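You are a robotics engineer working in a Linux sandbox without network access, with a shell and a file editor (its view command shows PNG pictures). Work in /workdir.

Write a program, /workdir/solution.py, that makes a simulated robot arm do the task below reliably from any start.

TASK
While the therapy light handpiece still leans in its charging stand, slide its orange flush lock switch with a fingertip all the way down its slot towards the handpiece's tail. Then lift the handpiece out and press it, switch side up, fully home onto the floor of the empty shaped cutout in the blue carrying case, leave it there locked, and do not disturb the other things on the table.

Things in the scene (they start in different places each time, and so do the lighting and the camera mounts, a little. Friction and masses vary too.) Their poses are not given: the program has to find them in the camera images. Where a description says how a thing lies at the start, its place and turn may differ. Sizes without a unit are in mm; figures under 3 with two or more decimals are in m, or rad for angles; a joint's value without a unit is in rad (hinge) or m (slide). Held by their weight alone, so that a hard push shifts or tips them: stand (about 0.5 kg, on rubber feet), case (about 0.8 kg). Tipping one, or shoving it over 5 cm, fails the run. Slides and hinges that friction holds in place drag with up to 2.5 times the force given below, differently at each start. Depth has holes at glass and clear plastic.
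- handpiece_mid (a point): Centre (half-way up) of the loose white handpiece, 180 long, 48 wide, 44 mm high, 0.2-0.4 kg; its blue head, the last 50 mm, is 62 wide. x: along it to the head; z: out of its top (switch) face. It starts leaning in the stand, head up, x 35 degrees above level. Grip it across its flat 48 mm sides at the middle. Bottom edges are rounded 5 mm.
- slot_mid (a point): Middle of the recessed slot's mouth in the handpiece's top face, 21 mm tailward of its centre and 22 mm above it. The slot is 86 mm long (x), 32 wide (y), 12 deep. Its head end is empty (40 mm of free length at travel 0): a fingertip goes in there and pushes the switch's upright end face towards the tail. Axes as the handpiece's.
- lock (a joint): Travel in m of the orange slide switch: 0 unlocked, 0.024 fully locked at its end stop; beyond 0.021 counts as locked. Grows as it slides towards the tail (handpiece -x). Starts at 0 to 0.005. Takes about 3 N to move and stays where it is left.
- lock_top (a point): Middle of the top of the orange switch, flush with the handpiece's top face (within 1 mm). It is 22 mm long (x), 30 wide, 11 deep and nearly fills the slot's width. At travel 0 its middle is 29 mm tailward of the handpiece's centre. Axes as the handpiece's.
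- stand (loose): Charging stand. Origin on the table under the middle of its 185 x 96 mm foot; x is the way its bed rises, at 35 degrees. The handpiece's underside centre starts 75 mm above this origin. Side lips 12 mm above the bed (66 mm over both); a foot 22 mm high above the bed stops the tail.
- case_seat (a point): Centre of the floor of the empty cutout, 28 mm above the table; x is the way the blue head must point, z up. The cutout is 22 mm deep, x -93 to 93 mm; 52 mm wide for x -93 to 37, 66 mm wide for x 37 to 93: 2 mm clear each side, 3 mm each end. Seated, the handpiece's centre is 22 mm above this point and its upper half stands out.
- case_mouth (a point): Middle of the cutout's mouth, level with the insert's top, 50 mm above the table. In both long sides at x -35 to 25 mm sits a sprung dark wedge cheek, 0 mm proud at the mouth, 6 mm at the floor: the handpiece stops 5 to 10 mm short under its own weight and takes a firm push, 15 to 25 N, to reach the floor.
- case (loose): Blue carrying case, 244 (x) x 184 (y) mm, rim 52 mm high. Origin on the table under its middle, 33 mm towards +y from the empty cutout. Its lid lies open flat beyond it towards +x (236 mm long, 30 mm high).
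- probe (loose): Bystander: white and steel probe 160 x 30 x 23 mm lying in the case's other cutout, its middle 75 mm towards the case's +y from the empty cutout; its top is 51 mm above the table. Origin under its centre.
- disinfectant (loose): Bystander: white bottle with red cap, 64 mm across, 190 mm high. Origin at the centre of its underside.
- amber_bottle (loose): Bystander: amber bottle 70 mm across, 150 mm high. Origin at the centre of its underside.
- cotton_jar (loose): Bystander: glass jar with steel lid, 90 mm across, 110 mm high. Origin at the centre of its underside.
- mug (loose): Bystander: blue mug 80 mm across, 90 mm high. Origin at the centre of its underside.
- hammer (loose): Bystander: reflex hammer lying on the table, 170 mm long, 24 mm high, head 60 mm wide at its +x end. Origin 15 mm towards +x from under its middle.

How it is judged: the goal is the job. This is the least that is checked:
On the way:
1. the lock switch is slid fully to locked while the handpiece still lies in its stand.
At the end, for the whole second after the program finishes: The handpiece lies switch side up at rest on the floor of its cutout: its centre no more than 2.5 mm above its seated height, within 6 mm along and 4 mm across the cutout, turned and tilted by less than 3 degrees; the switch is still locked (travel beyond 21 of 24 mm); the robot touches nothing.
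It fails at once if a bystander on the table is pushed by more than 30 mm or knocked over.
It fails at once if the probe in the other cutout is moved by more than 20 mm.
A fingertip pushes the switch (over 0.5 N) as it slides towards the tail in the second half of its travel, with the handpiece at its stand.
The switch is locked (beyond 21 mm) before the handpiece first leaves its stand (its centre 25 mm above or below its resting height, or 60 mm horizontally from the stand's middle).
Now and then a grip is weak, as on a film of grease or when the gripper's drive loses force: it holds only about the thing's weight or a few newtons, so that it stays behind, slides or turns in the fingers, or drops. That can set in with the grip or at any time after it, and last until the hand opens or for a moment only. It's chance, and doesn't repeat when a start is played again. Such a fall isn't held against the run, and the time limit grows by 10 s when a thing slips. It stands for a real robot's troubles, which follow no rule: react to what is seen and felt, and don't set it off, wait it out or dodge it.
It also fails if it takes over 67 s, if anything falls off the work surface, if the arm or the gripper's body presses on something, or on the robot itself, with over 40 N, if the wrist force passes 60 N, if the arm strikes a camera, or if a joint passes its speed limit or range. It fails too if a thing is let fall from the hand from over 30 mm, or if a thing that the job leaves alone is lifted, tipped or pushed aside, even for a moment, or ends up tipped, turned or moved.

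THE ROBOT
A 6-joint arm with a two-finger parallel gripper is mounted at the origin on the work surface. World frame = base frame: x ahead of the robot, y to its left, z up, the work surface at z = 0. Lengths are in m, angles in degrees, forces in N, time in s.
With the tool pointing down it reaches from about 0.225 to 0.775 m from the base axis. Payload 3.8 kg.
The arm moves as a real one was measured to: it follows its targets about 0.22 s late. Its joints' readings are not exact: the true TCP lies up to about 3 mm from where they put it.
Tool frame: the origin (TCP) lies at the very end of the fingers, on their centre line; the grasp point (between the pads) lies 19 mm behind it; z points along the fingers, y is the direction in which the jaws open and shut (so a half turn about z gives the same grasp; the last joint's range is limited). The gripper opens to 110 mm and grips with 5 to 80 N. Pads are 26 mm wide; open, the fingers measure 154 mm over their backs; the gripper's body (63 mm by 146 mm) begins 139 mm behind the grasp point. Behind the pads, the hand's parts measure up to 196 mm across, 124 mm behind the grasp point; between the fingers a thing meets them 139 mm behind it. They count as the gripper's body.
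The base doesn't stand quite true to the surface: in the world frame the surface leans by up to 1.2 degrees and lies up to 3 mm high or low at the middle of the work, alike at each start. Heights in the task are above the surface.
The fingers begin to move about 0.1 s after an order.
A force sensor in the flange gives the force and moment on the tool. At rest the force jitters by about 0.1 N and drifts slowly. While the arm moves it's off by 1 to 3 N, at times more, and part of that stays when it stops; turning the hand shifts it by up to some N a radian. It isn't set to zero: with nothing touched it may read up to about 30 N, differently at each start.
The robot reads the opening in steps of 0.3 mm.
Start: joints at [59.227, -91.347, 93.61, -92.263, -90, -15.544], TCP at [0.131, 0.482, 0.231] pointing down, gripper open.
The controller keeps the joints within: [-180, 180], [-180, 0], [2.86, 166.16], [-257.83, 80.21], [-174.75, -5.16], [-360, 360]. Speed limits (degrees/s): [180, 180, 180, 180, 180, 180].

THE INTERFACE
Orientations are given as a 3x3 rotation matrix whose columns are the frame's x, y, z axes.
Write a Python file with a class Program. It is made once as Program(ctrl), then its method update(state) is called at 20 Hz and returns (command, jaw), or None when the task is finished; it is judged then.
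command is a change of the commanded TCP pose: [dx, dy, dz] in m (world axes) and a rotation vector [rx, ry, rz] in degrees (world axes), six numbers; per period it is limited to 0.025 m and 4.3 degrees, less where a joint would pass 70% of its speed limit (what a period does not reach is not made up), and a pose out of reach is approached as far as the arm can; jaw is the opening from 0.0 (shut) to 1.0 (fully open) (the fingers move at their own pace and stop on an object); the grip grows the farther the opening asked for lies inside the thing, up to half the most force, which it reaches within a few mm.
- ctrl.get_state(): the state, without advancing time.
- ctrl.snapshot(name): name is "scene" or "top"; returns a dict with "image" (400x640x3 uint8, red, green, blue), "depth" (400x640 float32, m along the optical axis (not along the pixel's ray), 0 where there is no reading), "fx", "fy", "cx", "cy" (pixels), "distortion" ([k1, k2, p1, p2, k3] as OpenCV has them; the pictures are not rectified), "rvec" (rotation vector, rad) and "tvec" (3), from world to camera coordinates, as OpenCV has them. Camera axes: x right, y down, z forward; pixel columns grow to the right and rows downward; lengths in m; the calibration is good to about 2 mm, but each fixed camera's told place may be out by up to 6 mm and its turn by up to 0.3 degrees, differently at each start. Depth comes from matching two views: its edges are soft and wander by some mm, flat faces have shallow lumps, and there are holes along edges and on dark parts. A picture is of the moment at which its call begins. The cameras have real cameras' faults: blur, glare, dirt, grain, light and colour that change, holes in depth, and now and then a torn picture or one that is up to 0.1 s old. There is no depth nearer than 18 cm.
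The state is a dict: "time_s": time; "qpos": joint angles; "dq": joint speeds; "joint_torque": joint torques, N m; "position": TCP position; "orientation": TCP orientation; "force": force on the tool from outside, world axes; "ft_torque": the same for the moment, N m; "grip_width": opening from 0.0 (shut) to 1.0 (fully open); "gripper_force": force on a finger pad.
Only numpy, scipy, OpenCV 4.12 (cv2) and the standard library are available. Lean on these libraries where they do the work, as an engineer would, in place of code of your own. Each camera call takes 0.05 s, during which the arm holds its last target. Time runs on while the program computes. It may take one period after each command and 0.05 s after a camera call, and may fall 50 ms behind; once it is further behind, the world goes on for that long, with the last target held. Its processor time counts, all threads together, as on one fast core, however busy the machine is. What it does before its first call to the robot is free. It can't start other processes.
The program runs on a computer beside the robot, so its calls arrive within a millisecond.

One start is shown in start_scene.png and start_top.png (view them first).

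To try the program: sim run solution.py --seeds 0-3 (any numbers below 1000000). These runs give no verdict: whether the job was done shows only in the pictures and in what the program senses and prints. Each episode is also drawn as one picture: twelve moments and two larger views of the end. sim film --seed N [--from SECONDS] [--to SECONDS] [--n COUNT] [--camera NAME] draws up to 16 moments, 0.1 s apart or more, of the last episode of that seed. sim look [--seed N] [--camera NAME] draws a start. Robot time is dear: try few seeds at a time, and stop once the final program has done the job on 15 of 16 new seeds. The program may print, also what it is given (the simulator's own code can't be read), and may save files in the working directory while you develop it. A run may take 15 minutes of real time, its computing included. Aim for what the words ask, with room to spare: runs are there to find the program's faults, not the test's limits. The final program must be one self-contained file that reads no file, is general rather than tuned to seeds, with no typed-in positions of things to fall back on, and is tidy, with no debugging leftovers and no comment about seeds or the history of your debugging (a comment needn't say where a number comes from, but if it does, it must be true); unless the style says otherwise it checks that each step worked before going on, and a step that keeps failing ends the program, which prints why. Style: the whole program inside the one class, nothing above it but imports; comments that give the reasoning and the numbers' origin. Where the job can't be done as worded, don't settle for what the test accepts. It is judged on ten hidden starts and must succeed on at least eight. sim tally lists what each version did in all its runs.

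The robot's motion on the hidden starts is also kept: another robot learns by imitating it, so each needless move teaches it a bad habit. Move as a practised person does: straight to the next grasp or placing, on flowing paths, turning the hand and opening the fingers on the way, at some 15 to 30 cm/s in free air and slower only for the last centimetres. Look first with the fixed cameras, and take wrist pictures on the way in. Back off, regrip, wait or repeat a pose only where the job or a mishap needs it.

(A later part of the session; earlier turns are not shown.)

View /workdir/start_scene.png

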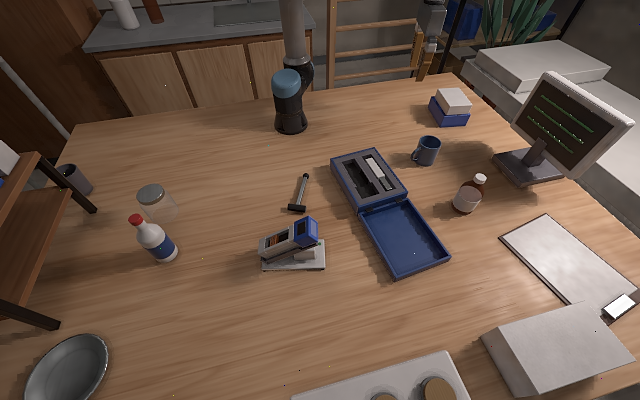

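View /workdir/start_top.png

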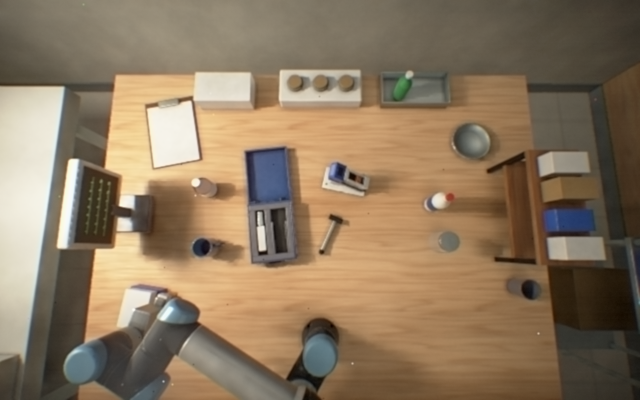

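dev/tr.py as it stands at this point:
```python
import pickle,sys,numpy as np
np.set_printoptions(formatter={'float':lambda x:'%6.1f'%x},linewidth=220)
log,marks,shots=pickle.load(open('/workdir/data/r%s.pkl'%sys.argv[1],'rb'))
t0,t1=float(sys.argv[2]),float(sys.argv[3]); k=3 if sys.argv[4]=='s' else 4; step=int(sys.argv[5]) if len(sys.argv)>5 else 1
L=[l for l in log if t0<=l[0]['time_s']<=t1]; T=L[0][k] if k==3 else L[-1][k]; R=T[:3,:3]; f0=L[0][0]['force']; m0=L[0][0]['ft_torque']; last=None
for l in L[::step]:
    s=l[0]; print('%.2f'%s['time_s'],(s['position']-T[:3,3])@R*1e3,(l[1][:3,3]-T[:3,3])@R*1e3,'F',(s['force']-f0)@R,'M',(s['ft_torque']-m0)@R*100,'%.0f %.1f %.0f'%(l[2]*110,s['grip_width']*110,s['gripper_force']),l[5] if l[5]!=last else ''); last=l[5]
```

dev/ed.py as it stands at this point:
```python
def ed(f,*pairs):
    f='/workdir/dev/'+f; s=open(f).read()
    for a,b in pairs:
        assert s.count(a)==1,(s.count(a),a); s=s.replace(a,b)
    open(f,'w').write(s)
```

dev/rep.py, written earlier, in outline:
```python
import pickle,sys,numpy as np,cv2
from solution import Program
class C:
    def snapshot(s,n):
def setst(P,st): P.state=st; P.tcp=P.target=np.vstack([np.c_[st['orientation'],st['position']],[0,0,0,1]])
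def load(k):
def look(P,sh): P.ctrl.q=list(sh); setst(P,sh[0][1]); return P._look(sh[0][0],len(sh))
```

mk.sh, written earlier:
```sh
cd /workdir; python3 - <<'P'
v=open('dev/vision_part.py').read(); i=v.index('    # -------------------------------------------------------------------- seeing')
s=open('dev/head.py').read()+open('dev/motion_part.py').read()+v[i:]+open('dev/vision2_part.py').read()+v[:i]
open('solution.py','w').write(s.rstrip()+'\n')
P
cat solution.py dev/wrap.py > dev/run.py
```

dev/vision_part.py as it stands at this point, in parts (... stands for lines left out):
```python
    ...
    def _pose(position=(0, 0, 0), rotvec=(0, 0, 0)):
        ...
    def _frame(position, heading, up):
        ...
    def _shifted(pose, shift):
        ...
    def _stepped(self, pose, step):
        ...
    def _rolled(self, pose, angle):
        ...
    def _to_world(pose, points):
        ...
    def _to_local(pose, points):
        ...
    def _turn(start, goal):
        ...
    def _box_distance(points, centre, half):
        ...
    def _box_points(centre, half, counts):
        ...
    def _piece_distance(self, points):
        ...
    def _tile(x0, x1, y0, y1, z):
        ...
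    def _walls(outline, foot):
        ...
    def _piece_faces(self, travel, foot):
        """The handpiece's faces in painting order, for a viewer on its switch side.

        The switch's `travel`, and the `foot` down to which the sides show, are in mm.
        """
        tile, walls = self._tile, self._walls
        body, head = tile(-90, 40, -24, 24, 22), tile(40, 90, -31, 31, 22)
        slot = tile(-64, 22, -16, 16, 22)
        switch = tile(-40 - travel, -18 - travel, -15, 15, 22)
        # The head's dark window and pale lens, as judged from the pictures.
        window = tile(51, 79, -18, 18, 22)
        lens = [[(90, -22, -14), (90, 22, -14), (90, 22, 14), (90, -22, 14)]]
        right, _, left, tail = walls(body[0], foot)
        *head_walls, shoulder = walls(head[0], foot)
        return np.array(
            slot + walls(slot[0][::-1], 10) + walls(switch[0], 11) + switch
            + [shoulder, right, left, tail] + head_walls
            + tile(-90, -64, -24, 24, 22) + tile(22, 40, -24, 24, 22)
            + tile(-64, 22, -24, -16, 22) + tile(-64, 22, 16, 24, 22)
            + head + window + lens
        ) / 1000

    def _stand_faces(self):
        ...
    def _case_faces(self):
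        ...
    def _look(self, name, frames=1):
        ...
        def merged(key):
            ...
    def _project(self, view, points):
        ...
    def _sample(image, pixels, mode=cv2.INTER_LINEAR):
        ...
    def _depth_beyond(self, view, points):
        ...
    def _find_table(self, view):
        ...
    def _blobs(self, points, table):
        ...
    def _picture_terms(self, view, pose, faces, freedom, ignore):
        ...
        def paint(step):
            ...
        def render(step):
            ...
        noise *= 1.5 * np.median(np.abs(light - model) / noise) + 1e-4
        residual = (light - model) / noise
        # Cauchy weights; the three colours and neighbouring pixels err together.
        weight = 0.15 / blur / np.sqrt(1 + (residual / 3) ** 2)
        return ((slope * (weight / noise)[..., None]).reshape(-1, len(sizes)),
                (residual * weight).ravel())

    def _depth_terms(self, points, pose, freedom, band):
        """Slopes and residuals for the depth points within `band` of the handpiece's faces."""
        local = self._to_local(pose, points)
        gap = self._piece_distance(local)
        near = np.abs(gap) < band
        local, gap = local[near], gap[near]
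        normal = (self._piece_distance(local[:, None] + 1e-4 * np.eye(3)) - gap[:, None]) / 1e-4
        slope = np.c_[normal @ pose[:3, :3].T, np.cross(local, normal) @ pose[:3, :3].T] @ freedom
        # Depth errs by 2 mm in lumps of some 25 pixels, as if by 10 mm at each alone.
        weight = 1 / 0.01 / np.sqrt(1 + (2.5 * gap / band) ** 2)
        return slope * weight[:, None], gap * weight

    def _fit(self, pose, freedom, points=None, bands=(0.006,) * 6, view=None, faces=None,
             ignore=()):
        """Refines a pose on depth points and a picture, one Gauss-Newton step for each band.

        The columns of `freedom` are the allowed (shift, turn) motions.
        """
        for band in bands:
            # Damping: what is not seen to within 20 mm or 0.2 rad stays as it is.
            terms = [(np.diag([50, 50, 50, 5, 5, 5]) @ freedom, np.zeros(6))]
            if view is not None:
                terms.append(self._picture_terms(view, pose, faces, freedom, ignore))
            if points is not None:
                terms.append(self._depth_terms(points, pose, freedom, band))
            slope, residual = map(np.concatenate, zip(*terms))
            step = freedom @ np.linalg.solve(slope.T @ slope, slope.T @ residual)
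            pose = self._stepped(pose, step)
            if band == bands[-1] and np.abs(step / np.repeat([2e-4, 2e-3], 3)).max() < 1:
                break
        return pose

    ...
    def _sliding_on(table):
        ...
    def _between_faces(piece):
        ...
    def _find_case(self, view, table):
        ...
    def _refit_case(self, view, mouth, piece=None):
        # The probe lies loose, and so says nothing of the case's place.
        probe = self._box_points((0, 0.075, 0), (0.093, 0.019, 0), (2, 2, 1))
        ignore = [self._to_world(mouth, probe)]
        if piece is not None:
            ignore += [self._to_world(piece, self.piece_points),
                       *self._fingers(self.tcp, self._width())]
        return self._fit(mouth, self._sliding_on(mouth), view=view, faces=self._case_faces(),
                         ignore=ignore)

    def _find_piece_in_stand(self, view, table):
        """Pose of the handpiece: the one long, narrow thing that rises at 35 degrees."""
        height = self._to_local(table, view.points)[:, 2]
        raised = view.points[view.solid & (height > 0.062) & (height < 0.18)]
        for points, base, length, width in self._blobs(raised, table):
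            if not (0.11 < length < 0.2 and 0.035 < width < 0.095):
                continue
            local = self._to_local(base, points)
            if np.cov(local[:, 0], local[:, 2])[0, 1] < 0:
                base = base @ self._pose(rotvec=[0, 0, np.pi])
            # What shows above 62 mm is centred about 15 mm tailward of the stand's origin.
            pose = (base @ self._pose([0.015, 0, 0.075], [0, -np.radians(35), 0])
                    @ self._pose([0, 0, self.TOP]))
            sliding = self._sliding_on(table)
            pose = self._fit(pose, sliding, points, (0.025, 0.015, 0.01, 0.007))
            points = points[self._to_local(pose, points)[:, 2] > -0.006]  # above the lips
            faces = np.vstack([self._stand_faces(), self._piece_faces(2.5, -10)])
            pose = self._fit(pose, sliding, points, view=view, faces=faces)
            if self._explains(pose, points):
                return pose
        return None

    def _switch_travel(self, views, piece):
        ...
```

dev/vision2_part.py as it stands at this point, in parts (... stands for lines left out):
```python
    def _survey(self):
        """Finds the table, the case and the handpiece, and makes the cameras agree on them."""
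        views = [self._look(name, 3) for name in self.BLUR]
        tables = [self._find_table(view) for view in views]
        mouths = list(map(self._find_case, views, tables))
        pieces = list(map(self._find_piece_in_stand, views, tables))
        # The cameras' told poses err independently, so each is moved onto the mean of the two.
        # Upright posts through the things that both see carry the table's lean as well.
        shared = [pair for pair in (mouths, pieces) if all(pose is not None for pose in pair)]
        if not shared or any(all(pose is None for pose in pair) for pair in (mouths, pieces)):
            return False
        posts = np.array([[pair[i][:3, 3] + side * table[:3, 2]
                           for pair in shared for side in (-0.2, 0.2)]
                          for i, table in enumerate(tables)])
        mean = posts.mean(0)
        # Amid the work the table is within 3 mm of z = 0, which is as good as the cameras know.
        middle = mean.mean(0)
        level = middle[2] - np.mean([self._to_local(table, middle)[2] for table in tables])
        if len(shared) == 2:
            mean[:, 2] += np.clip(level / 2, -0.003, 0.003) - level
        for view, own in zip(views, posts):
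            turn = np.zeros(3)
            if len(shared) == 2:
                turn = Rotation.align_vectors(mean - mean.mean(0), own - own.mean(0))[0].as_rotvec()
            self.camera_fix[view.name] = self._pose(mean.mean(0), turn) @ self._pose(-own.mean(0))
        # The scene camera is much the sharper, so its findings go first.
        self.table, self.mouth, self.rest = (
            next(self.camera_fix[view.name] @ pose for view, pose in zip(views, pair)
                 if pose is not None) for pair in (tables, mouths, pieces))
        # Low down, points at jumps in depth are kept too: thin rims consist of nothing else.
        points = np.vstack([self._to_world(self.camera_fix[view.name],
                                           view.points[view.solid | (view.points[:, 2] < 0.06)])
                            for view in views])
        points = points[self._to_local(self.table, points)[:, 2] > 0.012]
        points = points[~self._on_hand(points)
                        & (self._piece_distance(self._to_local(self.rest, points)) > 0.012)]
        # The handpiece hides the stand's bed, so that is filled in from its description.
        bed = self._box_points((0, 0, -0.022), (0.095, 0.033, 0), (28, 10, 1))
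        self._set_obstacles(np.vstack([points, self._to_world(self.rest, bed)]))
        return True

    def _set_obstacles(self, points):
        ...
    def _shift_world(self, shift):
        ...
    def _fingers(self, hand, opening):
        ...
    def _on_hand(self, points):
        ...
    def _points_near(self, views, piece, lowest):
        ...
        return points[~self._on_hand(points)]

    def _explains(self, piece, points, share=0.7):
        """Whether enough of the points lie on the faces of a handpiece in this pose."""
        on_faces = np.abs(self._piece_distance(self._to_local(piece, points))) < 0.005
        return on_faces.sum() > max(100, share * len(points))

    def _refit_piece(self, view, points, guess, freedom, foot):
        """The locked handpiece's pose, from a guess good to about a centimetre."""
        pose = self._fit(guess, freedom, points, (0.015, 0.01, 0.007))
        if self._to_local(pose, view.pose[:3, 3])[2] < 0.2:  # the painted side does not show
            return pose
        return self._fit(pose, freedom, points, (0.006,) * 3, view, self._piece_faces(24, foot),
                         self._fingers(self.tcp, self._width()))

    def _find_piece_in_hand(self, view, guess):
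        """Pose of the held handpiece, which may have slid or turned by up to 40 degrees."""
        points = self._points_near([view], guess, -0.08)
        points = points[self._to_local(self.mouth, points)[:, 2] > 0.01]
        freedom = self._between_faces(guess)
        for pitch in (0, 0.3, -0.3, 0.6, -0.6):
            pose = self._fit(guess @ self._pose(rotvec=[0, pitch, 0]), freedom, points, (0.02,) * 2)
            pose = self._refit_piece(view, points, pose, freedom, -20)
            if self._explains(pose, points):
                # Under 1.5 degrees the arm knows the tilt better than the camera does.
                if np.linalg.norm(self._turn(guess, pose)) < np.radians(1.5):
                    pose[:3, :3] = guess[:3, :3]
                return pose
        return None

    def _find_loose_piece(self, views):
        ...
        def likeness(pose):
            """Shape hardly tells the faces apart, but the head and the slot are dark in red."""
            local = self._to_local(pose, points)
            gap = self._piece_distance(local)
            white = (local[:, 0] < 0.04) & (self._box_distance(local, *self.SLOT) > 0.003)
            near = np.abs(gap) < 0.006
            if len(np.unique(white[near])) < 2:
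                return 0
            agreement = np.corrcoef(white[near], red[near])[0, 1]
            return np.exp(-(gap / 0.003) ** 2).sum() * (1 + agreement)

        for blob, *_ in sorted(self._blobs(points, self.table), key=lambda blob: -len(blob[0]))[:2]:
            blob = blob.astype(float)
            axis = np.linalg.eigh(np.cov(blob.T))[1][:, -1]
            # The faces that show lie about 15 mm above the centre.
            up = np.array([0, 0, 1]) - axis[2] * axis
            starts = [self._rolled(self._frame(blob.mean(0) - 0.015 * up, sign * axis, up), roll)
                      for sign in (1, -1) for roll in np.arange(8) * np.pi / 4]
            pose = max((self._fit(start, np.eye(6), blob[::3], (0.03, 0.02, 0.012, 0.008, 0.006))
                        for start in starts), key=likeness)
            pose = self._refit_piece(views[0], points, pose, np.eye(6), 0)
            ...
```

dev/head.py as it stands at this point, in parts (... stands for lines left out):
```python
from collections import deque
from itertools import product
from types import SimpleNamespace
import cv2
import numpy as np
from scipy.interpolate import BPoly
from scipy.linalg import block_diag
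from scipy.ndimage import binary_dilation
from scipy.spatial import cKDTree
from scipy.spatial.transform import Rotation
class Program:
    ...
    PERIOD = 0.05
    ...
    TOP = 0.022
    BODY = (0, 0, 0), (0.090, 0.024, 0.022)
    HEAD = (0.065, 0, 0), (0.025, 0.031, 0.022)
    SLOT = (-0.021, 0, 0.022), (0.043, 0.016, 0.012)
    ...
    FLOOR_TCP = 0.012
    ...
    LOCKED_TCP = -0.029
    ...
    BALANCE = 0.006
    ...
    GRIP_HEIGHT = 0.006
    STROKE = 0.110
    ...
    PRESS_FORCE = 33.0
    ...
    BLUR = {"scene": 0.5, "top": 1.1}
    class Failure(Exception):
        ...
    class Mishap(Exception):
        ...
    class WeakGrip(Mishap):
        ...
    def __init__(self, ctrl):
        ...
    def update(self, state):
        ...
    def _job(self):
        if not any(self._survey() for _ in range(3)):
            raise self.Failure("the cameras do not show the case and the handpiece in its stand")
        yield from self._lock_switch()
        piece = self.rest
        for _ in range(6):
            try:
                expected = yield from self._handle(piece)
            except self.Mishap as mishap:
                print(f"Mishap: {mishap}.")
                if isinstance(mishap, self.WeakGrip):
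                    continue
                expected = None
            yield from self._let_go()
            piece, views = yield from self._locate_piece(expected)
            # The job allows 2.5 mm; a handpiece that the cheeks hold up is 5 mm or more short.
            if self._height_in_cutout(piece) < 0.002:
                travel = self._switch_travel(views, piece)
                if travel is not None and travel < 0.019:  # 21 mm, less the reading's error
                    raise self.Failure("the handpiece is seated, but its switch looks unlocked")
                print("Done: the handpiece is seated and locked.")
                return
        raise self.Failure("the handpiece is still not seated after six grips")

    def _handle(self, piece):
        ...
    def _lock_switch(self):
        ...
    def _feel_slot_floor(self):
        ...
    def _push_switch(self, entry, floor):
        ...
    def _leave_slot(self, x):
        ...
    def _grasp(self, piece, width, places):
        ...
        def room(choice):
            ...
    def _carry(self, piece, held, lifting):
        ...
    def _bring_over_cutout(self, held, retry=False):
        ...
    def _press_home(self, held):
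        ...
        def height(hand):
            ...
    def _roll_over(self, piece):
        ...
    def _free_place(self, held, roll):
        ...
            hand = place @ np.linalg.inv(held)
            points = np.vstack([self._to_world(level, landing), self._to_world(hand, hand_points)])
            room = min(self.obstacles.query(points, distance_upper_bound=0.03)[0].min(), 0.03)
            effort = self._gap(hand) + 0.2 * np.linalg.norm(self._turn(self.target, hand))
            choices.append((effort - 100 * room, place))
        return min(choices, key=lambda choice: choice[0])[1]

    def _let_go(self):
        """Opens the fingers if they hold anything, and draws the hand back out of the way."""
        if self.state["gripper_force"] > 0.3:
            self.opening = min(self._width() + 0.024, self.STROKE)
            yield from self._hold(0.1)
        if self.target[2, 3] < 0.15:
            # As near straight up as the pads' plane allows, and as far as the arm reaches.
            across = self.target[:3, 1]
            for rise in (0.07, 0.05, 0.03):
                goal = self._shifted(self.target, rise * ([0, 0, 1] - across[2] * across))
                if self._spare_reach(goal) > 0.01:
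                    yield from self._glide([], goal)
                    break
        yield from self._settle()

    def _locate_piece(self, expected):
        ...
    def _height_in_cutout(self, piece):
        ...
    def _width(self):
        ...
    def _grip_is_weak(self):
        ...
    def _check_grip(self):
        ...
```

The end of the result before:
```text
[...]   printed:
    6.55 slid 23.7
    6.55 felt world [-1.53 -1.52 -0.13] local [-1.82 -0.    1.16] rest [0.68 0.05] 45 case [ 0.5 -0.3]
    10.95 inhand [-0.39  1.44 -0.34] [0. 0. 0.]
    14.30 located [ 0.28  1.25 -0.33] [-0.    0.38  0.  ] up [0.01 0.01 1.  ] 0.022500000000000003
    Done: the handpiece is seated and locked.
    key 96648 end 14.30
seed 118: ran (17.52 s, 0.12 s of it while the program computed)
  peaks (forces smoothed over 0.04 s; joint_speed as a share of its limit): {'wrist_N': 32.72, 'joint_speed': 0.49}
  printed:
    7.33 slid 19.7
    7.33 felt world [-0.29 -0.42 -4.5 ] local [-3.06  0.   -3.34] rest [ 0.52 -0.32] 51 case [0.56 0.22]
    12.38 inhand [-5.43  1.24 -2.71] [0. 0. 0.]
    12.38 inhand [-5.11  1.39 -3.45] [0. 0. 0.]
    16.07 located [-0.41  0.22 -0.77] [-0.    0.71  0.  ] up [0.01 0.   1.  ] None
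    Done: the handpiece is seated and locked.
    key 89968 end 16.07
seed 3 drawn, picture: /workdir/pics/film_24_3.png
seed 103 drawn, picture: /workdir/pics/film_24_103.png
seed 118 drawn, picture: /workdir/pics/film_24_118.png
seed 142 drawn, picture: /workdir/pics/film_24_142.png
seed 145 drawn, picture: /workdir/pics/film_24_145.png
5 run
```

```bash
cd /workdir; python3 dev/rep.py 61342 61542 85455; python3 dev/tr.py 61342 13 15 m 2;  python3 dev/tr.py 85455 12.6 15 m 2; python3 dev/tr.py 89968 4.4 10 s 2; python3 dev/tr.py 89968 13.4 15.6 m 2
```

View /workdir/dev/a.png

```text
61342 [ 1.17 -0.48  1.02] [-1.41  0.92  0.24] 0.025000000000000005
61342 [ 1.54 -0.11  1.37] [-0.    0.77 -0.  ] 0.025500000000000005
   depth 143 -0.2104225285343837 -0.38234751710883236
61542 [ 0.77 -0.08  0.9 ] [-0.06  1.04  0.22] 0.025500000000000005
61542 [ 1.04 -0.1   1.21] [ 0.    0.96 -0.  ] 0.025500000000000005
   depth 163 0.31466218353242326 -0.22612863981761658
85455 [0.78 1.96 0.28] [-1.82  0.38  0.05] 0.024000000000000004
85455 [0.76 2.56 0.13] [-0.   0.1  0. ] 0.024000000000000004
   depth 142 0.11652822772824933 0.16890466394534026
13.01 [   5.8   -1.1   25.6] [   6.1   -1.1   19.2] F [   0.0    0.0    0.0] M [   0.0    0.0    0.0] 30 45.5 40 _handle>_press_home
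13.11 [   5.8   -1.1   23.0] [   6.1   -1.1   16.7] F [  -0.1   -0.3   -0.0] M [   1.5   -0.3    0.6] 30 45.5 40 
13.21 [   5.8   -1.1   20.5] [   6.1   -1.1   14.2] F [  -0.3    0.2    0.3] M [   0.5   -0.1   -0.0] 30 45.5 40 
13.31 [   5.8   -1.2   18.0] [   6.1   -1.1   11.7] F [  -0.5   -1.1    1.2] M [ -36.1    6.2    3.0] 30 45.5 40 
13.41 [   6.1   -1.3   15.7] [   6.1   -1.1   10.2] F [  -1.3   -1.7    8.7] M [ -41.5   55.1   12.5] 30 45.5 40 
13.51 [   6.4   -1.2   13.8] [   6.1   -1.1    9.1] F [  -1.4   -1.6   12.9] M [ -53.2   68.3   14.8] 30 45.5 40 
13.61 [   6.7   -1.2   12.3] [   6.1   -1.2    8.0] F [  -1.8   -2.0   16.4] M [ -56.4   69.6   12.5] 30 45.5 40 
13.71 [   6.9   -1.2   11.0] [   6.0   -1.2    7.0] F [  -1.5   -2.2   19.3] M [ -59.9   64.0   12.0] 30 45.5 40 
13.81 [   7.1   -1.2   10.0] [   6.0   -1.2    6.1] F [  -1.7   -2.4   21.0] M [ -59.4   63.5   11.1] 30 45.5 40 
13.91 [   7.2   -1.2    9.1] [   6.0   -1.2    5.2] F [  -1.3   -2.1   22.1] M [ -60.8   58.5   11.0] 30 45.5 40 
14.01 [   7.3   -1.2    8.1] [   6.0   -1.2    4.4] F [  -1.5   -2.1   24.8] M [ -58.5   55.7   10.3] 30 45.5 40 
14.11 [   7.3   -1.2    7.4] [   5.9   -1.3    3.8] F [  -4.8   -1.7   27.5] M [ -66.1  142.8   10.3] 30 45.5 40 
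14.21 [   7.3   -1.2    6.8] [   5.6   -1.3    3.4] F [  -6.7   -2.3   32.1] M [ -72.8  208.3   10.4] 30 45.5 40 
14.31 [   7.3   -1.2    6.3] [   7.3   -1.2    7.0] F [  -6.7   -2.2   33.4] M [ -77.6  215.3    9.5] 70 45.5 40 _let_go>_hold
14.41 [   7.3   -1.2    6.5] [   7.3   -1.2    7.7] F [  -3.4   -1.9   20.8] M [ -55.5  109.4   11.5] 70 45.5 40 _let_go>_glide
14.51 [   6.8   -1.2    6.2] [   7.4   -1.2   13.7] F [  -0.3    0.3    3.0] M [   2.2    0.8    0.4] 70 64.3 0 
14.61 [   7.0   -1.2    7.6] [   7.6   -1.2   25.5] F [  -0.2   -0.0    2.7] M [   2.0   -1.4   -1.3] 70 68.9 0 
14.71 [   7.1   -1.2   12.2] [   7.9   -1.2   41.9] F [  -0.5   -0.0    2.1] M [   1.1   -0.2    0.2] 70 69.5 0 
14.81 [   7.4   -1.2   21.1] [   8.2   -1.2   55.8] F [   0.3   -0.4    2.4] M [  -0.4   -0.9    0.4] 70 69.5 0 
14.91 [   8.0   -1.2   33.7] [   8.4   -1.2   66.2] F [  -0.3   -0.5    2.7] M [   0.8   -0.3   -0.1] 70 69.5 0 
12.63 [   4.0    1.2   29.9] [   4.1    1.3   21.8] F [   0.0    0.0    0.0] M [   0.0    0.0    0.0] 30 45.5 40 _handle>_press_home
12.73 [   4.0    1.3   26.4] [   4.1    1.3   19.3] F [   0.0    0.0    0.1] M [  -0.4   -0.4   -1.0] 30 45.5 40 
12.83 [   4.0    1.2   23.5] [   4.1    1.2   17.2] F [  -0.0   -2.7    4.0] M [-101.9   19.1   10.6] 30 45.5 40 
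12.93 [   4.0    0.9   20.9] [   4.1    1.2   15.1] F [  -0.6   -2.6    3.2] M [ -98.0    9.0    5.0] 30 45.5 40 
13.03 [   4.1    0.8   18.6] [   4.1    1.1   13.2] F [   0.0   -2.5    3.3] M [ -98.9    3.5    2.7] 30 45.5 40 
13.13 [   4.1    0.8   16.5] [   4.1    1.0   11.2] F [  -0.1   -2.6    3.1] M [ -98.6    3.8    1.3] 30 45.5 40 
13.23 [   4.1    0.7   14.5] [   4.1    1.0    9.7] F [  -0.2   -1.9    5.1] M [ -84.9    5.9   -3.4] 30 45.5 40 
13.33 [   4.3    0.7   12.8] [   4.1    1.0    8.6] F [  -0.9   -0.8   10.8] M [ -33.7   45.6   -5.0] 30 45.5 40 
13.43 [   4.5    0.7   11.4] [   4.1    1.0    7.5] F [  -1.4   -0.5   13.5] M [ -21.0   55.4   -4.7] 30 45.5 40 
13.53 [   4.7    0.7   10.2] [   4.1    1.0    6.4] F [  -1.3   -0.2   16.2] M [  -7.2   54.5   -6.5] 30 45.5 40 
13.63 [   4.9    0.6    9.1] [   4.1    1.0    5.4] F [  -1.4   -0.0   17.9] M [  -2.6   53.5   -6.4] 30 45.5 40 
13.73 [   5.0    0.6    8.1] [   4.1    1.0    4.4] F [  -0.9    0.1   19.8] M [   7.1   45.9   -6.8] 30 45.5 40 
13.83 [   5.1    0.6    7.2] [   4.1    1.0    3.4] F [  -0.9    0.3   20.7] M [  11.2   48.0   -5.3] 30 45.5 40 
13.93 [   5.2    0.6    6.3] [   4.1    1.0    2.5] F [  -0.8    0.6   21.2] M [  16.8   36.8   -7.1] 30 45.5 40 
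14.03 [   5.2    0.6    5.3] [   4.0    1.0    1.8] F [  -3.6    1.6   25.6] M [  41.6  108.8   -4.5] 30 45.5 40 
14.13 [   5.2    0.6    4.6] [   3.8    1.0    1.3] F [  -6.1    1.7   30.7] M [  47.4  188.4   -4.9] 30 45.5 40 
14.23 [   5.2    0.6    4.0] [   5.2    0.6    4.5] F [  -7.1    2.2   33.0] M [  55.5  227.1   -6.9] 30 45.5 40 
14.33 [   5.2    0.6    3.7] [   5.2    0.6    4.5] F [  -6.8    2.7   31.9] M [  61.1  208.1   -5.2] 70 45.5 40 _let_go>_hold
14.43 [   5.0    0.7    3.8] [   5.3    0.6    7.5] F [  -0.4    0.1    3.3] M [   0.3    3.5    1.2] 70 54.8 0 _let_go>_glide
14.53 [   4.9    0.7    4.2] [   5.5    0.6   16.4] F [  -0.1   -0.1    3.2] M [  -2.3   -1.5    0.2] 70 67.7 0 
14.63 [   5.0    0.6    6.9] [   5.8    0.6   31.2] F [   0.3    0.1    2.8] M [  -1.7   -1.6   -0.6] 70 69.2 0 
14.73 [   5.3    0.6   13.6] [   6.2    0.6   46.8] F [   0.1   -0.0    2.1] M [  -2.7   -0.3    1.5] 70 69.5 0 
14.83 [   5.7    0.5   24.7] [   6.4    0.6   58.9] F [  -0.4   -0.1    2.5] M [  -3.6   -1.6    0.8] 70 69.5 0 
14.93 [   6.3    0.5   37.8] [   6.6    0.6   67.5] F [   0.8   -0.2    2.1] M [  -1.9   -1.9    1.2] 70 69.5 0 
4.42 [   1.2    0.4   24.9] [   1.0    0.0   16.5] F [   0.0    0.0    0.0] M [   0.0    0.0    0.0] 0 0.3 0 _lock_switch>_feel_slot_floor
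4.53 [   1.1    0.2   21.6] [   1.0    0.0   15.5] F [  -0.2    0.4    0.1] M [  -0.5   -0.5    0.9] 0 0.3 0 
4.62 [   1.0    0.1   18.8] [   1.0    0.0   14.5] F [   0.2    0.5   -0.3] M [   0.5    0.6    2.5] 0 0.3 0 
4.72 [   1.0    0.0   16.8] [   1.0    0.0   13.5] F [  -0.2    0.2    0.0] M [  -0.7    0.0    1.3] 0 0.3 0 
4.83 [   1.0    0.0   15.4] [   1.0    0.0   12.5] F [  -0.5   -0.0   -0.2] M [   0.4    0.8    1.0] 0 0.3 0 
4.92 [   1.0    0.0   14.3] [   1.0    0.0   11.5] F [  -0.2   -0.1    0.2] M [   0.6   -0.0    2.3] 0 0.3 0 
5.03 [   1.0    0.0   13.2] [   1.0    0.0   10.5] F [  -0.0    0.2   -0.2] M [   3.0    0.4    1.2] 0 0.3 0 
5.12 [   1.0   -0.0   12.2] [   1.0    0.0    9.5] F [   0.1    0.4    0.0] M [   0.5   -0.6    0.6] 0 0.3 0 
5.22 [   1.0   -0.0   11.1] [   1.0    0.0    8.5] F [   0.1   -0.2    0.2] M [   2.4   -1.2    1.7] 0 0.3 0 
5.33 [   1.0   -0.0   10.1] [   1.0    0.0    7.5] F [   0.4    0.3    0.5] M [   3.6    0.7   -0.8] 0 0.3 0 
5.42 [   1.0   -0.0    9.1] [   1.0    0.0    6.5] F [  -0.1   -0.2    0.2] M [   3.0    0.7    0.6] 0 0.3 0 
5.53 [   1.0   -0.1    8.3] [  -0.2   -0.0   10.7] F [   0.6    1.3    7.1] M [  52.8  -17.0    1.8] 0 0.3 3 _lock_switch>_push_switch>_push_switch
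5.62 [   0.9   -0.1    8.7] [  -2.7   -0.0   10.7] F [   0.7    1.0    2.4] M [  32.5  -17.8    1.3] 0 0.3 1 
5.72 [   0.0   -0.0    9.6] [  -5.3    0.0   10.7] F [   0.5    0.1    0.2] M [   0.4   -2.4    0.2] 0 0.3 0 
5.83 [  -1.7   -0.0   10.2] [  -7.8    0.0   10.7] F [   0.3    0.0   -0.2] M [  -1.1   -1.5   -0.2] 0 0.3 0 
5.92 [  -3.9   -0.0   10.5] [ -10.2    0.0   10.7] F [   0.2   -0.1    0.0] M [  -0.3   -1.2   -0.9] 0 0.3 0 
6.03 [  -6.3   -0.0   10.6] [ -12.7   -0.0   10.7] F [   0.9    0.1   -0.1] M [  -0.1    0.2   -0.7] 0 0.3 0 
6.12 [  -8.7   -0.0   10.6] [ -15.2   -0.0   10.7] F [   0.4    0.0   -0.6] M [  -0.6   -0.9    0.4] 0 0.3 0 
6.22 [ -11.2   -0.0   10.6] [ -17.8    0.0   10.7] F [   0.3   -0.5   -0.1] M [   1.6    0.4    0.2] 0 0.3 0 
6.33 [ -13.1   -0.1   10.6] [ -20.3    0.0   10.7] F [   6.6    0.9    1.0] M [  34.2 -200.5   -1.2] 0 0.3 3 
6.42 [ -15.4   -0.1   10.6] [ -22.8   -0.0   10.7] F [   6.2    0.8    0.9] M [  32.2 -199.5    0.1] 0 0.3 3 
6.53 [ -17.9   -0.1   10.6] [ -25.3    0.0   10.7] F [   6.5    0.6    0.9] M [  31.4 -198.0   -1.4] 0 0.3 3 
6.62 [ -20.4   -0.1   10.6] [ -27.8    0.0   10.7] F [   6.2    0.8    0.8] M [  29.4 -199.7    0.5] 0 0.3 3 
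6.72 [ -22.9   -0.1   10.6] [ -30.3    0.0   10.7] F [   6.1    1.1    1.3] M [  30.2 -199.3   -0.7] 0 0.3 3 
6.83 [ -25.4   -0.1   10.6] [ -31.3   -0.0   10.7] F [   6.5    0.9    1.0] M [  28.8 -198.3   -1.2] 0 0.3 3 
6.92 [ -27.7   -0.1   10.6] [ -32.3    0.0   10.7] F [   6.3    0.5    0.7] M [  24.7 -195.9   -0.8] 0 0.3 3 
7.03 [ -29.4   -0.1   10.6] [ -33.3    0.0   10.7] F [   5.9    0.7    0.9] M [  22.3 -195.9   -0.9] 0 0.3 3 
7.12 [ -30.7   -0.1   10.6] [ -34.3    0.0   10.7] F [   5.8    0.3    1.0] M [  25.1 -195.0   -1.5] 0 0.3 3 
7.22 [ -31.8   -0.1   10.6] [ -35.3    0.0   10.7] F [   6.5    0.3    0.7] M [  26.3 -214.3    0.4] 0 0.3 3 
7.33 [ -32.3   -0.2   10.6] [ -30.8   -0.1   11.2] F [  12.9    1.5    2.3] M [  61.8 -423.5   -2.6] 0 0.3 6 _lock_switch>_leave_slot>_glide
7.42 [ -31.9   -0.2   10.6] [ -28.3   -0.1   15.8] F [   9.5    1.2    1.1] M [  47.1 -310.3   -2.4] 0 0.3 5 
7.53 [ -31.2   -0.0   11.4] [ -20.6   -0.0   22.6] F [   0.5   -0.1   -1.6] M [  -1.2  -23.2    1.5] 0 0.3 0 
7.62 [ -29.0    0.0   14.5] [ -10.7   -0.0   26.3] F [  -0.7   -0.1   -0.7] M [  -0.7    8.6    0.6] 0 0.3 0 
7.72 [ -23.4   -0.1   19.2] [  -3.1   -0.0   27.4] F [  -1.0    0.3   -0.7] M [  -1.5    4.3    2.8] 0 0.3 0 
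7.83 [ -15.8   -0.2   23.2] [   1.4   -0.0   27.6] F [   0.5   -0.2   -0.7] M [  -2.7   -1.8    3.1] 0 0.3 0 
7.92 [  -8.5   -0.2   25.6] [   2.9    0.0   27.7] F [  -0.4    0.3    0.1] M [   1.2   -4.4    3.6] 0 0.3 0 
8.03 [  -2.9   -0.1   26.8] [   2.9    0.0   27.7] F [   0.0   -0.1    0.0] M [  -0.1   -8.3    2.5] 72 0.3 0 _handle>_grasp>_hold
8.12 [   0.4   -0.1   27.3] [   2.9    0.0   27.0] F [  -0.0    0.2   -0.3] M [  -1.0   -5.3    2.5] 72 9.5 0 _handle>_grasp>_guarded
8.22 [   1.9   -0.1   27.5] [   2.9    0.0   21.6] F [  -0.7   -0.3   -0.2] M [  -0.3   -4.5    4.0] 72 45.8 0 
8.32 [   2.5   -0.1   26.6] [   2.9   -0.0   12.6] F [  -0.1    0.2    0.2] M [   1.3   -0.9    2.5] 72 68.6 0 
8.43 [   2.7   -0.1   22.8] [   2.9    0.0    6.2] F [  -0.7    0.3    0.2] M [   0.7   -1.9    3.9] 72 71.7 0 
8.53 [   2.8   -0.1   16.7] [   2.9    0.0    3.1] F [   0.1   -0.2   -0.3] M [  -0.8    0.5    2.1] 72 72.0 0 
8.62 [   2.9   -0.0   10.7] [   2.9    0.0    2.7] F [   0.3    0.1   -0.2] M [   3.2   -0.2    0.1] 72 72.0 0 _handle>_grasp>_hold
8.72 [   2.9   -0.0    6.5] [   2.9    0.0    2.7] F [   0.3    0.1   -0.1] M [  -0.2    0.8    0.2] 58 72.0 0 _handle>_grasp
8.82 [   2.9    0.0    4.3] [   2.9    0.0    2.7] F [   0.1   -0.1   -0.4] M [   1.4   -1.0    0.9] 54 72.0 0 
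8.93 [   2.9    0.0    3.3] [   2.9    0.0    2.7] F [   0.0    0.3   -0.0] M [  -0.1   -0.1    1.3] 50 59.1 0 
9.03 [   3.0    0.0    2.9] [   2.9    0.0    2.7] F [  -0.3   -0.1    0.1] M [   0.7    0.1    0.0] 46 53.2 0 
9.12 [   3.0   -0.1    2.8] [   2.9    0.0    2.7] F [   0.2   -1.4    0.1] M [ -50.8  -14.0    3.3] 30 49.2 1 _handle>_grasp>_hold
9.22 [   3.0   -0.1    2.8] [   2.9    0.0    2.7] F [   0.0   -0.5    1.0] M [ -14.4  -14.1    5.5] 30 45.5 40 
9.32 [   3.0   -0.1    2.8] [   3.2    0.0    3.6] F [   0.1   -0.3    1.1] M [ -11.8  -13.5    5.7] 30 45.5 40 _handle>_bring_over_cutout>_carry
9.43 [   3.0   -0.1    2.8] [   5.2    0.0    8.9] F [  -0.1   -0.8   -0.5] M [ -30.5    6.7    3.9] 30 45.5 40 
9.53 [   3.2    0.2    3.6] [  10.9    0.9   19.0] F [  -1.9   -0.0   -2.9] M [   2.1   56.1    2.7] 30 45.5 40 
9.62 [   4.8    0.4    7.4] [  23.5    5.0   30.3] F [  -2.1   -0.2   -3.3] M [  -1.9   59.5    3.7] 30 45.5 40 
9.72 [   9.3    1.2   14.7] [  43.6   14.5   37.0] F [  -2.4   -0.8   -3.3] M [  -9.1   70.0    2.9] 30 45.5 40 
9.82 [  19.0    4.2   23.7] [  68.5   28.6   37.1] F [  -2.8   -0.5   -3.3] M [ -16.3   74.4    2.8] 30 45.5 40 
9.93 [  34.8   11.1   30.9] [  93.3   44.1   32.3] F [  -2.3   -0.0   -2.2] M [ -14.5   69.5    2.9] 30 45.5 40 
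13.43 [  10.9   -1.4   26.1] [  11.1   -1.4   19.7] F [   0.0    0.0    0.0] M [   0.0    0.0    0.0] 30 45.5 40 _handle>_press_home
13.53 [  10.8   -1.4   23.5] [  11.1   -1.4   17.2] F [  -1.5    0.0    0.5] M [   2.3   49.0   -3.5] 30 45.5 40 
13.62 [  10.8   -1.4   21.0] [  11.1   -1.4   14.7] F [  -1.5    0.3    0.7] M [  18.6   39.5   -4.8] 30 45.5 40 
13.72 [  10.8   -1.0   18.6] [  11.1   -1.4   12.7] F [  -1.8    2.9    2.8] M [ 104.0   61.5  -12.9] 30 45.5 40 
13.82 [  11.0   -1.0   16.4] [  11.0   -1.3   11.3] F [  -3.6    2.0    9.3] M [  74.0  117.9  -16.4] 30 45.5 40 
13.93 [  11.1   -1.0   14.7] [  10.8   -1.3   10.2] F [  -5.3    2.0   14.1] M [  67.3  179.5  -16.5] 30 45.5 40 
14.03 [  11.2   -1.0   13.3] [  10.5   -1.2    9.2] F [  -5.7    1.6   17.4] M [  64.5  208.5  -15.8] 30 45.5 40 
14.12 [  11.2   -1.0   12.2] [  10.2   -1.2    8.2] F [  -6.5    2.1   19.7] M [  60.2  218.2  -11.7] 30 45.5 40 
14.22 [  11.2   -1.0   11.3] [   9.9   -1.1    7.3] F [  -6.1    1.3   21.8] M [  55.5  206.1   -8.1] 30 45.5 40 
14.32 [  11.1   -1.0   10.4] [   9.7   -1.1    6.5] F [  -4.8    1.4   23.5] M [  52.2  181.3   -6.3] 30 45.5 40 
14.43 [  11.1   -0.9    9.7] [   9.6   -1.0    5.8] F [  -4.0    0.8   24.6] M [  48.4  149.2   -4.5] 30 45.5 40 
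14.53 [  11.1   -0.9    9.0] [   9.5   -1.0    5.1] F [  -2.9    1.0   25.3] M [  44.2  122.4   -3.2] 30 45.5 40 
14.62 [  11.1   -0.9    8.4] [   9.4   -1.0    4.5] F [  -2.7    1.0   26.7] M [  41.3  104.6   -1.4] 30 45.5 40 
14.72 [  11.0   -0.9    7.9] [   9.2   -1.0    4.1] F [  -4.6    1.5   31.3] M [  52.8  157.2    0.7] 30 45.5 40 
14.82 [  11.0   -0.8    7.4] [   9.0   -0.9    3.7] F [  -5.3    1.1   31.7] M [  45.7  177.7    1.0] 30 45.5 40 
14.93 [  10.9   -0.8    7.2] [  10.9   -0.8    7.8] F [  -5.1    1.3   34.2] M [  46.0  171.1    1.0] 70 45.5 40 _let_go>_hold
15.03 [  11.0   -0.8    7.4] [  11.0   -0.8    8.5] F [  -2.5    1.0   20.4] M [  32.8   84.6    2.2] 70 45.5 40 _let_go>_glide
15.12 [  10.4   -0.8    6.9] [  11.1   -0.8   14.4] F [  -0.2   -0.1    2.7] M [   3.5    3.6   -0.4] 70 64.3 0 
15.22 [  10.6   -0.8    8.3] [  11.3   -0.8   26.3] F [  -0.2   -0.4    1.6] M [   2.9    1.0   -0.3] 70 68.9 0 
15.32 [  10.8   -0.8   12.9] [  11.6   -0.8   42.7] F [   0.1    0.1    1.3] M [  -0.8    1.6   -1.3] 70 69.5 0 
15.43 [  11.1   -0.8   21.9] [  11.9   -0.8   56.5] F [  -1.0    0.2    1.5] M [  -1.1   -0.9    0.2] 70 69.5 0 
15.53 [  11.6   -0.8   34.5] [  12.1   -0.8   66.9] F [   0.3   -0.3    1.9] M [  -1.1   -0.1   -0.6] 70 69.5 0
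```

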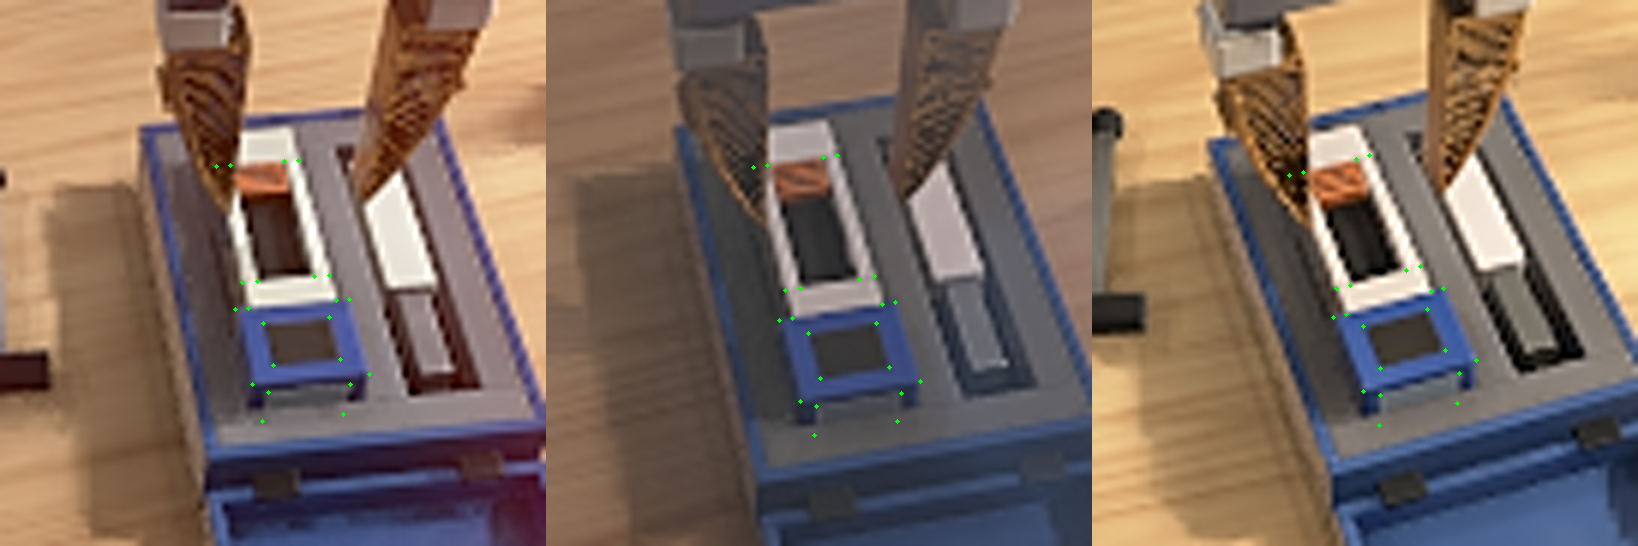

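```bash
cd /workdir/dev; python3 - <<'E'
from ed import ed
ed('vision_part.py',("        lens = [[(90, -22, -14), (90, 22, -14), (90, 22, 14), (90, -22, 14)]]","        lens = walls([(90, -22, 14), (90, 22, 14)], max(foot, -14))[:1]"))
ed('vision2_part.py',("(0, 0, -0.022), (0.095","(0, 0, -0.012), (0.095"),("The handpiece hides the stand's bed, so that is filled in from its description.","The handpiece hides the stand's bed: a slab about level with the lips stands for it."))
ed('head.py',("            yield from self._let_go()\n","            # At the cutout the fingers have room to open wide, which uncovers it for the camera.\n            yield from self._let_go(0.024 if expected is None else 0.05)\n"),
("def _let_go(self):","def _let_go(self, spare):"),("min(self._width() + 0.024, self.STROKE)","min(self._width() + spare, self.STROKE)"),("Opens the fingers if they hold anything, and draws the hand back out of the way.","Opens the fingers by `spare` if they hold anything, and draws the hand out of the way."))
E
sh mk.sh; cd /workdir/dev; cat > rep2.py <<'E'
from rep import *
ims=[]
for k in sys.argv[1:]:
    P,log,sh=load(k); v=look(P,sh[6:7])
    g=P._frame(P._to_world(P.tcp,[.006,0,.006]),P.mouth[:3,0],P.mouth[:3,2]); o=[]
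    for dd in ((0,0,0),(.003,.003,.003),(-.003,-.003,-.003)):
        T=P._find_piece_in_hand(v,P._shifted(g,dd)); o.append(P._to_local(g,T[:3,3])*1e3)
    pts=P._points_near([v],g,-.08); pts=pts[P._to_local(P.mouth,pts)[:,2]>.01]
    D=P._fit(T,P._between_faces(g),pts); 
    F=P._fit(T,np.eye(6)[:,:3],pts,view=v,faces=P._piece_faces(24,-20),ignore=P._fingers(P.tcp,P._width()))
    im=crop(P,v,T,7,36)
    v=look(P,sh[-3:]); pts=P._points_near([v],P.mouth,.007); E=P._refit_piece(v,pts,P.mouth,P._between_faces(P.mouth),0)
    print(k,*o,'depth',P._to_local(g,D[:3,3])*1e3,'trans',P._to_local(g,F[:3,3])*1e3,'end',P._to_local(P.mouth,E[:3,3])*1e3,'case',P._to_local(P.mouth,P._refit_case(v,P.mouth,E)[:3,3])[:2]*1e3)
    ims.append(im)
cv2.imwrite('/workdir/dev/a.png',np.vstack([np.hstack(ims[:3]),np.hstack(ims[3:6])]))
E
python3 rep2.py 85455 89968 61342 61542 68263 96648 61911 53591
```

View /workdir/dev/a.png

```text
85455 [ 1.95 -1.18  3.05] [2.1  1.64 2.45] [ 2.13 -3.2   2.47] depth [ 0.04 -5.24  3.81] trans [2.32 1.5  2.74] end [0.82 2.54 0.23] case [-0.82 -0.04]
89968 [-5.23  1.06 -2.49] [-4.94  1.42 -2.96] [-5.17  1.05 -2.37] depth [-7.22 -0.73 -1.32] trans [-4.8   1.13 -2.68] end [-0.53  0.43 -1.05] case [ 1.2  -0.26]
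61342 [-0.15  1.11 -0.56] [-0.04  2.04 -0.18] [ 0.78 -4.16 -1.14] depth [-1.42 -5.45  0.73] trans [ 0.21  0.9  -0.63] end [ 1.97 -0.24  1.8 ] case [-0.72 -0.33]
61542 [-0.4   0.45  0.34] [-1.    1.83 -0.03] [ 0.09 -4.31  0.28] depth [-2.65 -5.08  0.9 ] trans [-0.38  1.47  0.29] end [ 0.99 -0.12  1.14] case [-0.75 -0.44]
68263 [-0.46  2.96 -0.27] [0.48 2.27 0.45] [-0.14  2.71  0.13] depth [0.46 1.45 1.54] trans [-0.04  2.74 -0.98] end [ 2.44 -0.1  -0.53] case [-0.02 -0.7 ]
96648 [-0.42  1.45 -0.38] [-0.26  2.97 -0.21] [-0.9   1.3  -0.89] depth [-0.69  1.39  0.33] trans [-1.6   1.45 -1.89] end [ 0.22  1.21 -0.51] case [-0.5  -0.07]
61911 [ 1.27 -2.86 -2.5 ] [ 0.91 -3.01 -2.94] [ 1.1  -2.93 -2.65] depth [ 1.01 -2.72 -1.43] trans [ 1.46 -3.02 -3.35] end [2.17 1.45 0.12] case [-0.57 -0.18]
53591 [-2.25 -0.59 -0.84] [-2.68  0.74 -0.83] [-2.53 -0.14 -0.89] depth [-3.04 -0.15 -0.5 ] trans [-3.67 -0.75 -2.16] end [0.93 1.52 0.16] case [-1.04 -0.61]
```

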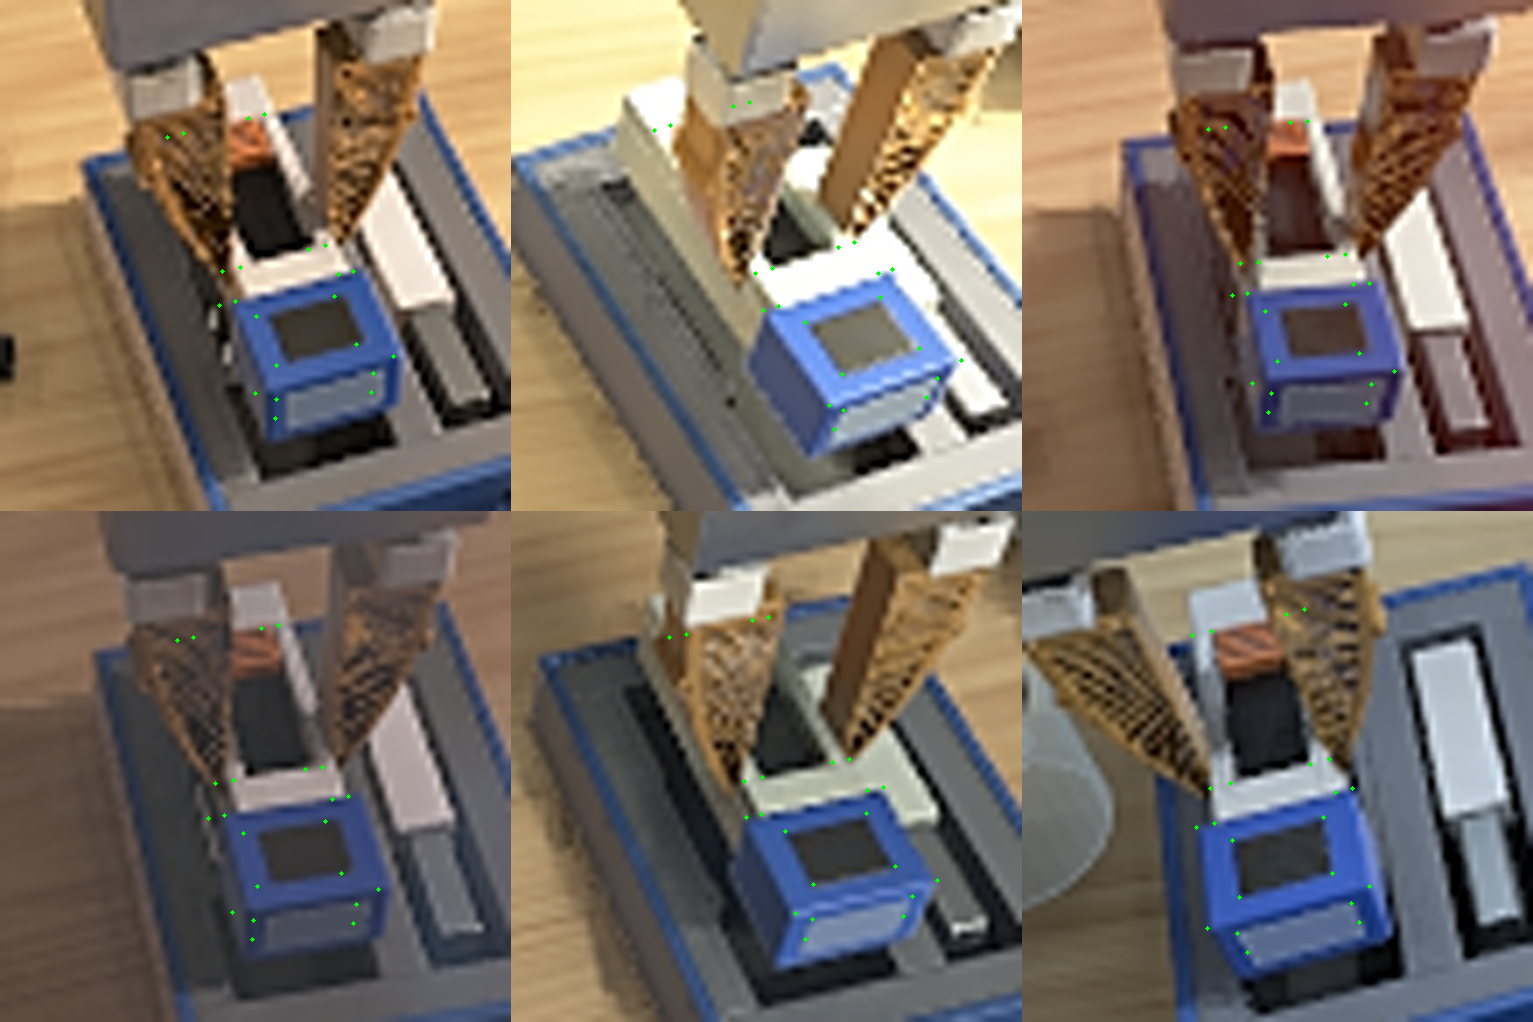

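```bash
cd /workdir/dev; python3 - <<'E'
from ed import ed
ed('vision_part.py',
("def _depth_terms(self, points, pose, freedom, band):","def _depth_terms(self, views, points, pose, freedom, band):"),
('''        return slope * weight[:, None], gap * weight''','''        # Points that seem to lie on a face seen edge-on, or not at all, are smeared edges.
        sights = np.array([self._to_local(pose, view.pose[:3, 3]) for view in views])
        weight *= (normal @ sights.T / np.linalg.norm(sights, axis=1)).max(1) > self.COS
        return slope * weight[:, None], gap * weight'''),
('''    def _fit(self, pose, freedom, points=None, bands=(0.006,) * 6, view=None, faces=None,
             ignore=()):''','''    def _fit(self, views, pose, freedom, points=None, bands=(0.006,) * 6, faces=None, ignore=()):'''),
('''(shift, turn) motions.
''','''(shift, turn) motions. If `faces` are given,
        they are compared with the first view's picture.
'''),
("            if view is not None:\n                terms.append(self._picture_terms(view,","            if faces is not None:\n                terms.append(self._picture_terms(views[0],"),
("self._depth_terms(points, pose","self._depth_terms(views, points, pose"),
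("self._fit(mouth, self._sliding_on(mouth), view=view, faces","self._fit([view], mouth, self._sliding_on(mouth), faces"),
("self._fit(pose, sliding, points, (","self._fit([view], pose, sliding, points, ("),
("self._fit(pose, sliding, points, view=view, ","self._fit([view], pose, sliding, points, "),
("> self.COS","> (0.3 if band < 0.016 else -1)"),
("are smeared edges.\n","are smeared edges. They\n        # only serve to pull in a rough guess.\n"),
)
ed('vision2_part.py',
("def _refit_piece(self, view, ","def _refit_piece(self, views, "),
("self._fit(guess, freedom, points, (0.015","self._fit(views, guess, freedom, points, (0.015"),
("pose, view.pose[:3, 3])[2] < 0.2","pose, views[0].pose[:3, 3])[2] < 0.2"),
('''self._fit(pose, freedom, points, (0.006,) * 3, view, self._piece_faces(24, foot),
                         self._fingers''','''self._fit(views, pose, freedom, points, faces=self._piece_faces(24, foot),
                         ignore=self._fingers'''),
('''            pose = self._fit(guess @ self._pose(rotvec=[0, pitch, 0]), freedom, points, (0.02,) * 2)
            pose = self._refit_piece(view, points, pose, freedom, -20)''','''            start = guess @ self._pose(rotvec=[0, pitch, 0])
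            pose = self._refit_piece([view], points, start, freedom, -20)'''),
("self._fit(start, np.eye(6), blob[::3], (0.03, 0.02, 0.012, 0.008, 0.006))\n                        for start in starts), key","self._fit(views, start, np.eye(6), blob[::3], bands) for start in starts),\n                       key"),
("            pose = max((","            bands = 0.03, 0.02, 0.016, 0.01, 0.006\n            pose = max(("),
("self._refit_piece(views[0], points","self._refit_piece(views, points"))
ed('head.py',("self._refit_piece(views[0], points","self._refit_piece(views, points"))
ed('rep2.py',("D=P._fit(T,","D=P._fit([v],T,"),("F=P._fit(T,np.eye(6)[:,:3],pts,view=v,","F=P._fit([v],T,np.eye(6)[:,:3],pts,"),("_refit_piece(v,","_refit_piece([v],"))
E
sh mk.sh; cd /workdir/dev;python3 rep2.py 85455 89968 61342 61542 68263 96648 61911 53591
```

```text
85455 [2.45 1.46 3.05] [1.64 1.73 2.02] [1.9  1.61 2.51] depth [4.27 2.65 3.62] trans [2.11 1.62 2.48] end [1.5  2.46 1.06] case [-0.82 -0.04]
89968 [-4.92  1.41 -3.13] [-4.95  1.43 -3.16] [-5.32  1.69 -3.52] depth [-7.14 -0.72 -1.35] trans [-5.46  2.13 -4.26] end [-0.97  0.81 -1.62] case [ 1.2  -0.26]
61342 [-0.06  1.81 -0.23] [-0.75  2.23 -0.95] [ 0.67 -2.66 -1.22] depth [-1.69  0.37  0.89] trans [-0.01  1.6  -0.8 ] end [ 1.59 -0.23  1.42] case [-0.72 -0.33]
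61542 [-1.91  2.11 -1.19] [-1.66  2.02 -0.79] [-0.95  1.72 -0.06] depth [-2.95  3.41  1.34] trans [-0.71  1.79 -0.13] end [0.9  0.   0.89] case [-0.75 -0.44]
68263 [-0.51  3.07 -1.05] [-0.63  3.03  0.29] [-1.15  3.38 -0.28] depth [0.12 1.44 1.5 ] trans [-1.15  3.4  -0.3 ] end [ 2.23 -0.11 -0.43] case [-0.02 -0.7 ]
96648 [-1.6   1.43 -1.84] [-1.56  1.42 -1.76] [-1.72  1.41 -1.96] depth [1.09 1.04 0.45] trans [-1.63  1.42 -1.89] end [ 0.5   1.29 -0.11] case [-0.5  -0.07]
61911 [ 1.16 -2.93 -2.63] [ 1.12 -2.95 -2.63] [ 1.2  -2.93 -2.68] depth [ 1.39 -2.79 -1.41] trans [ 1.68 -2.82 -3.03] end [2.53 1.55 0.26] case [-0.61 -0.17]
53591 [-2.25 -0.66 -1.16] [-2.29 -0.69 -1.45] [-3.12 -0.39 -1.05] depth [-2.43 -0.39 -0.53] trans [-3.55 -0.8  -1.86] end [ 0.8  -4.27  1.1 ] case [-1.09 -0.65]
```

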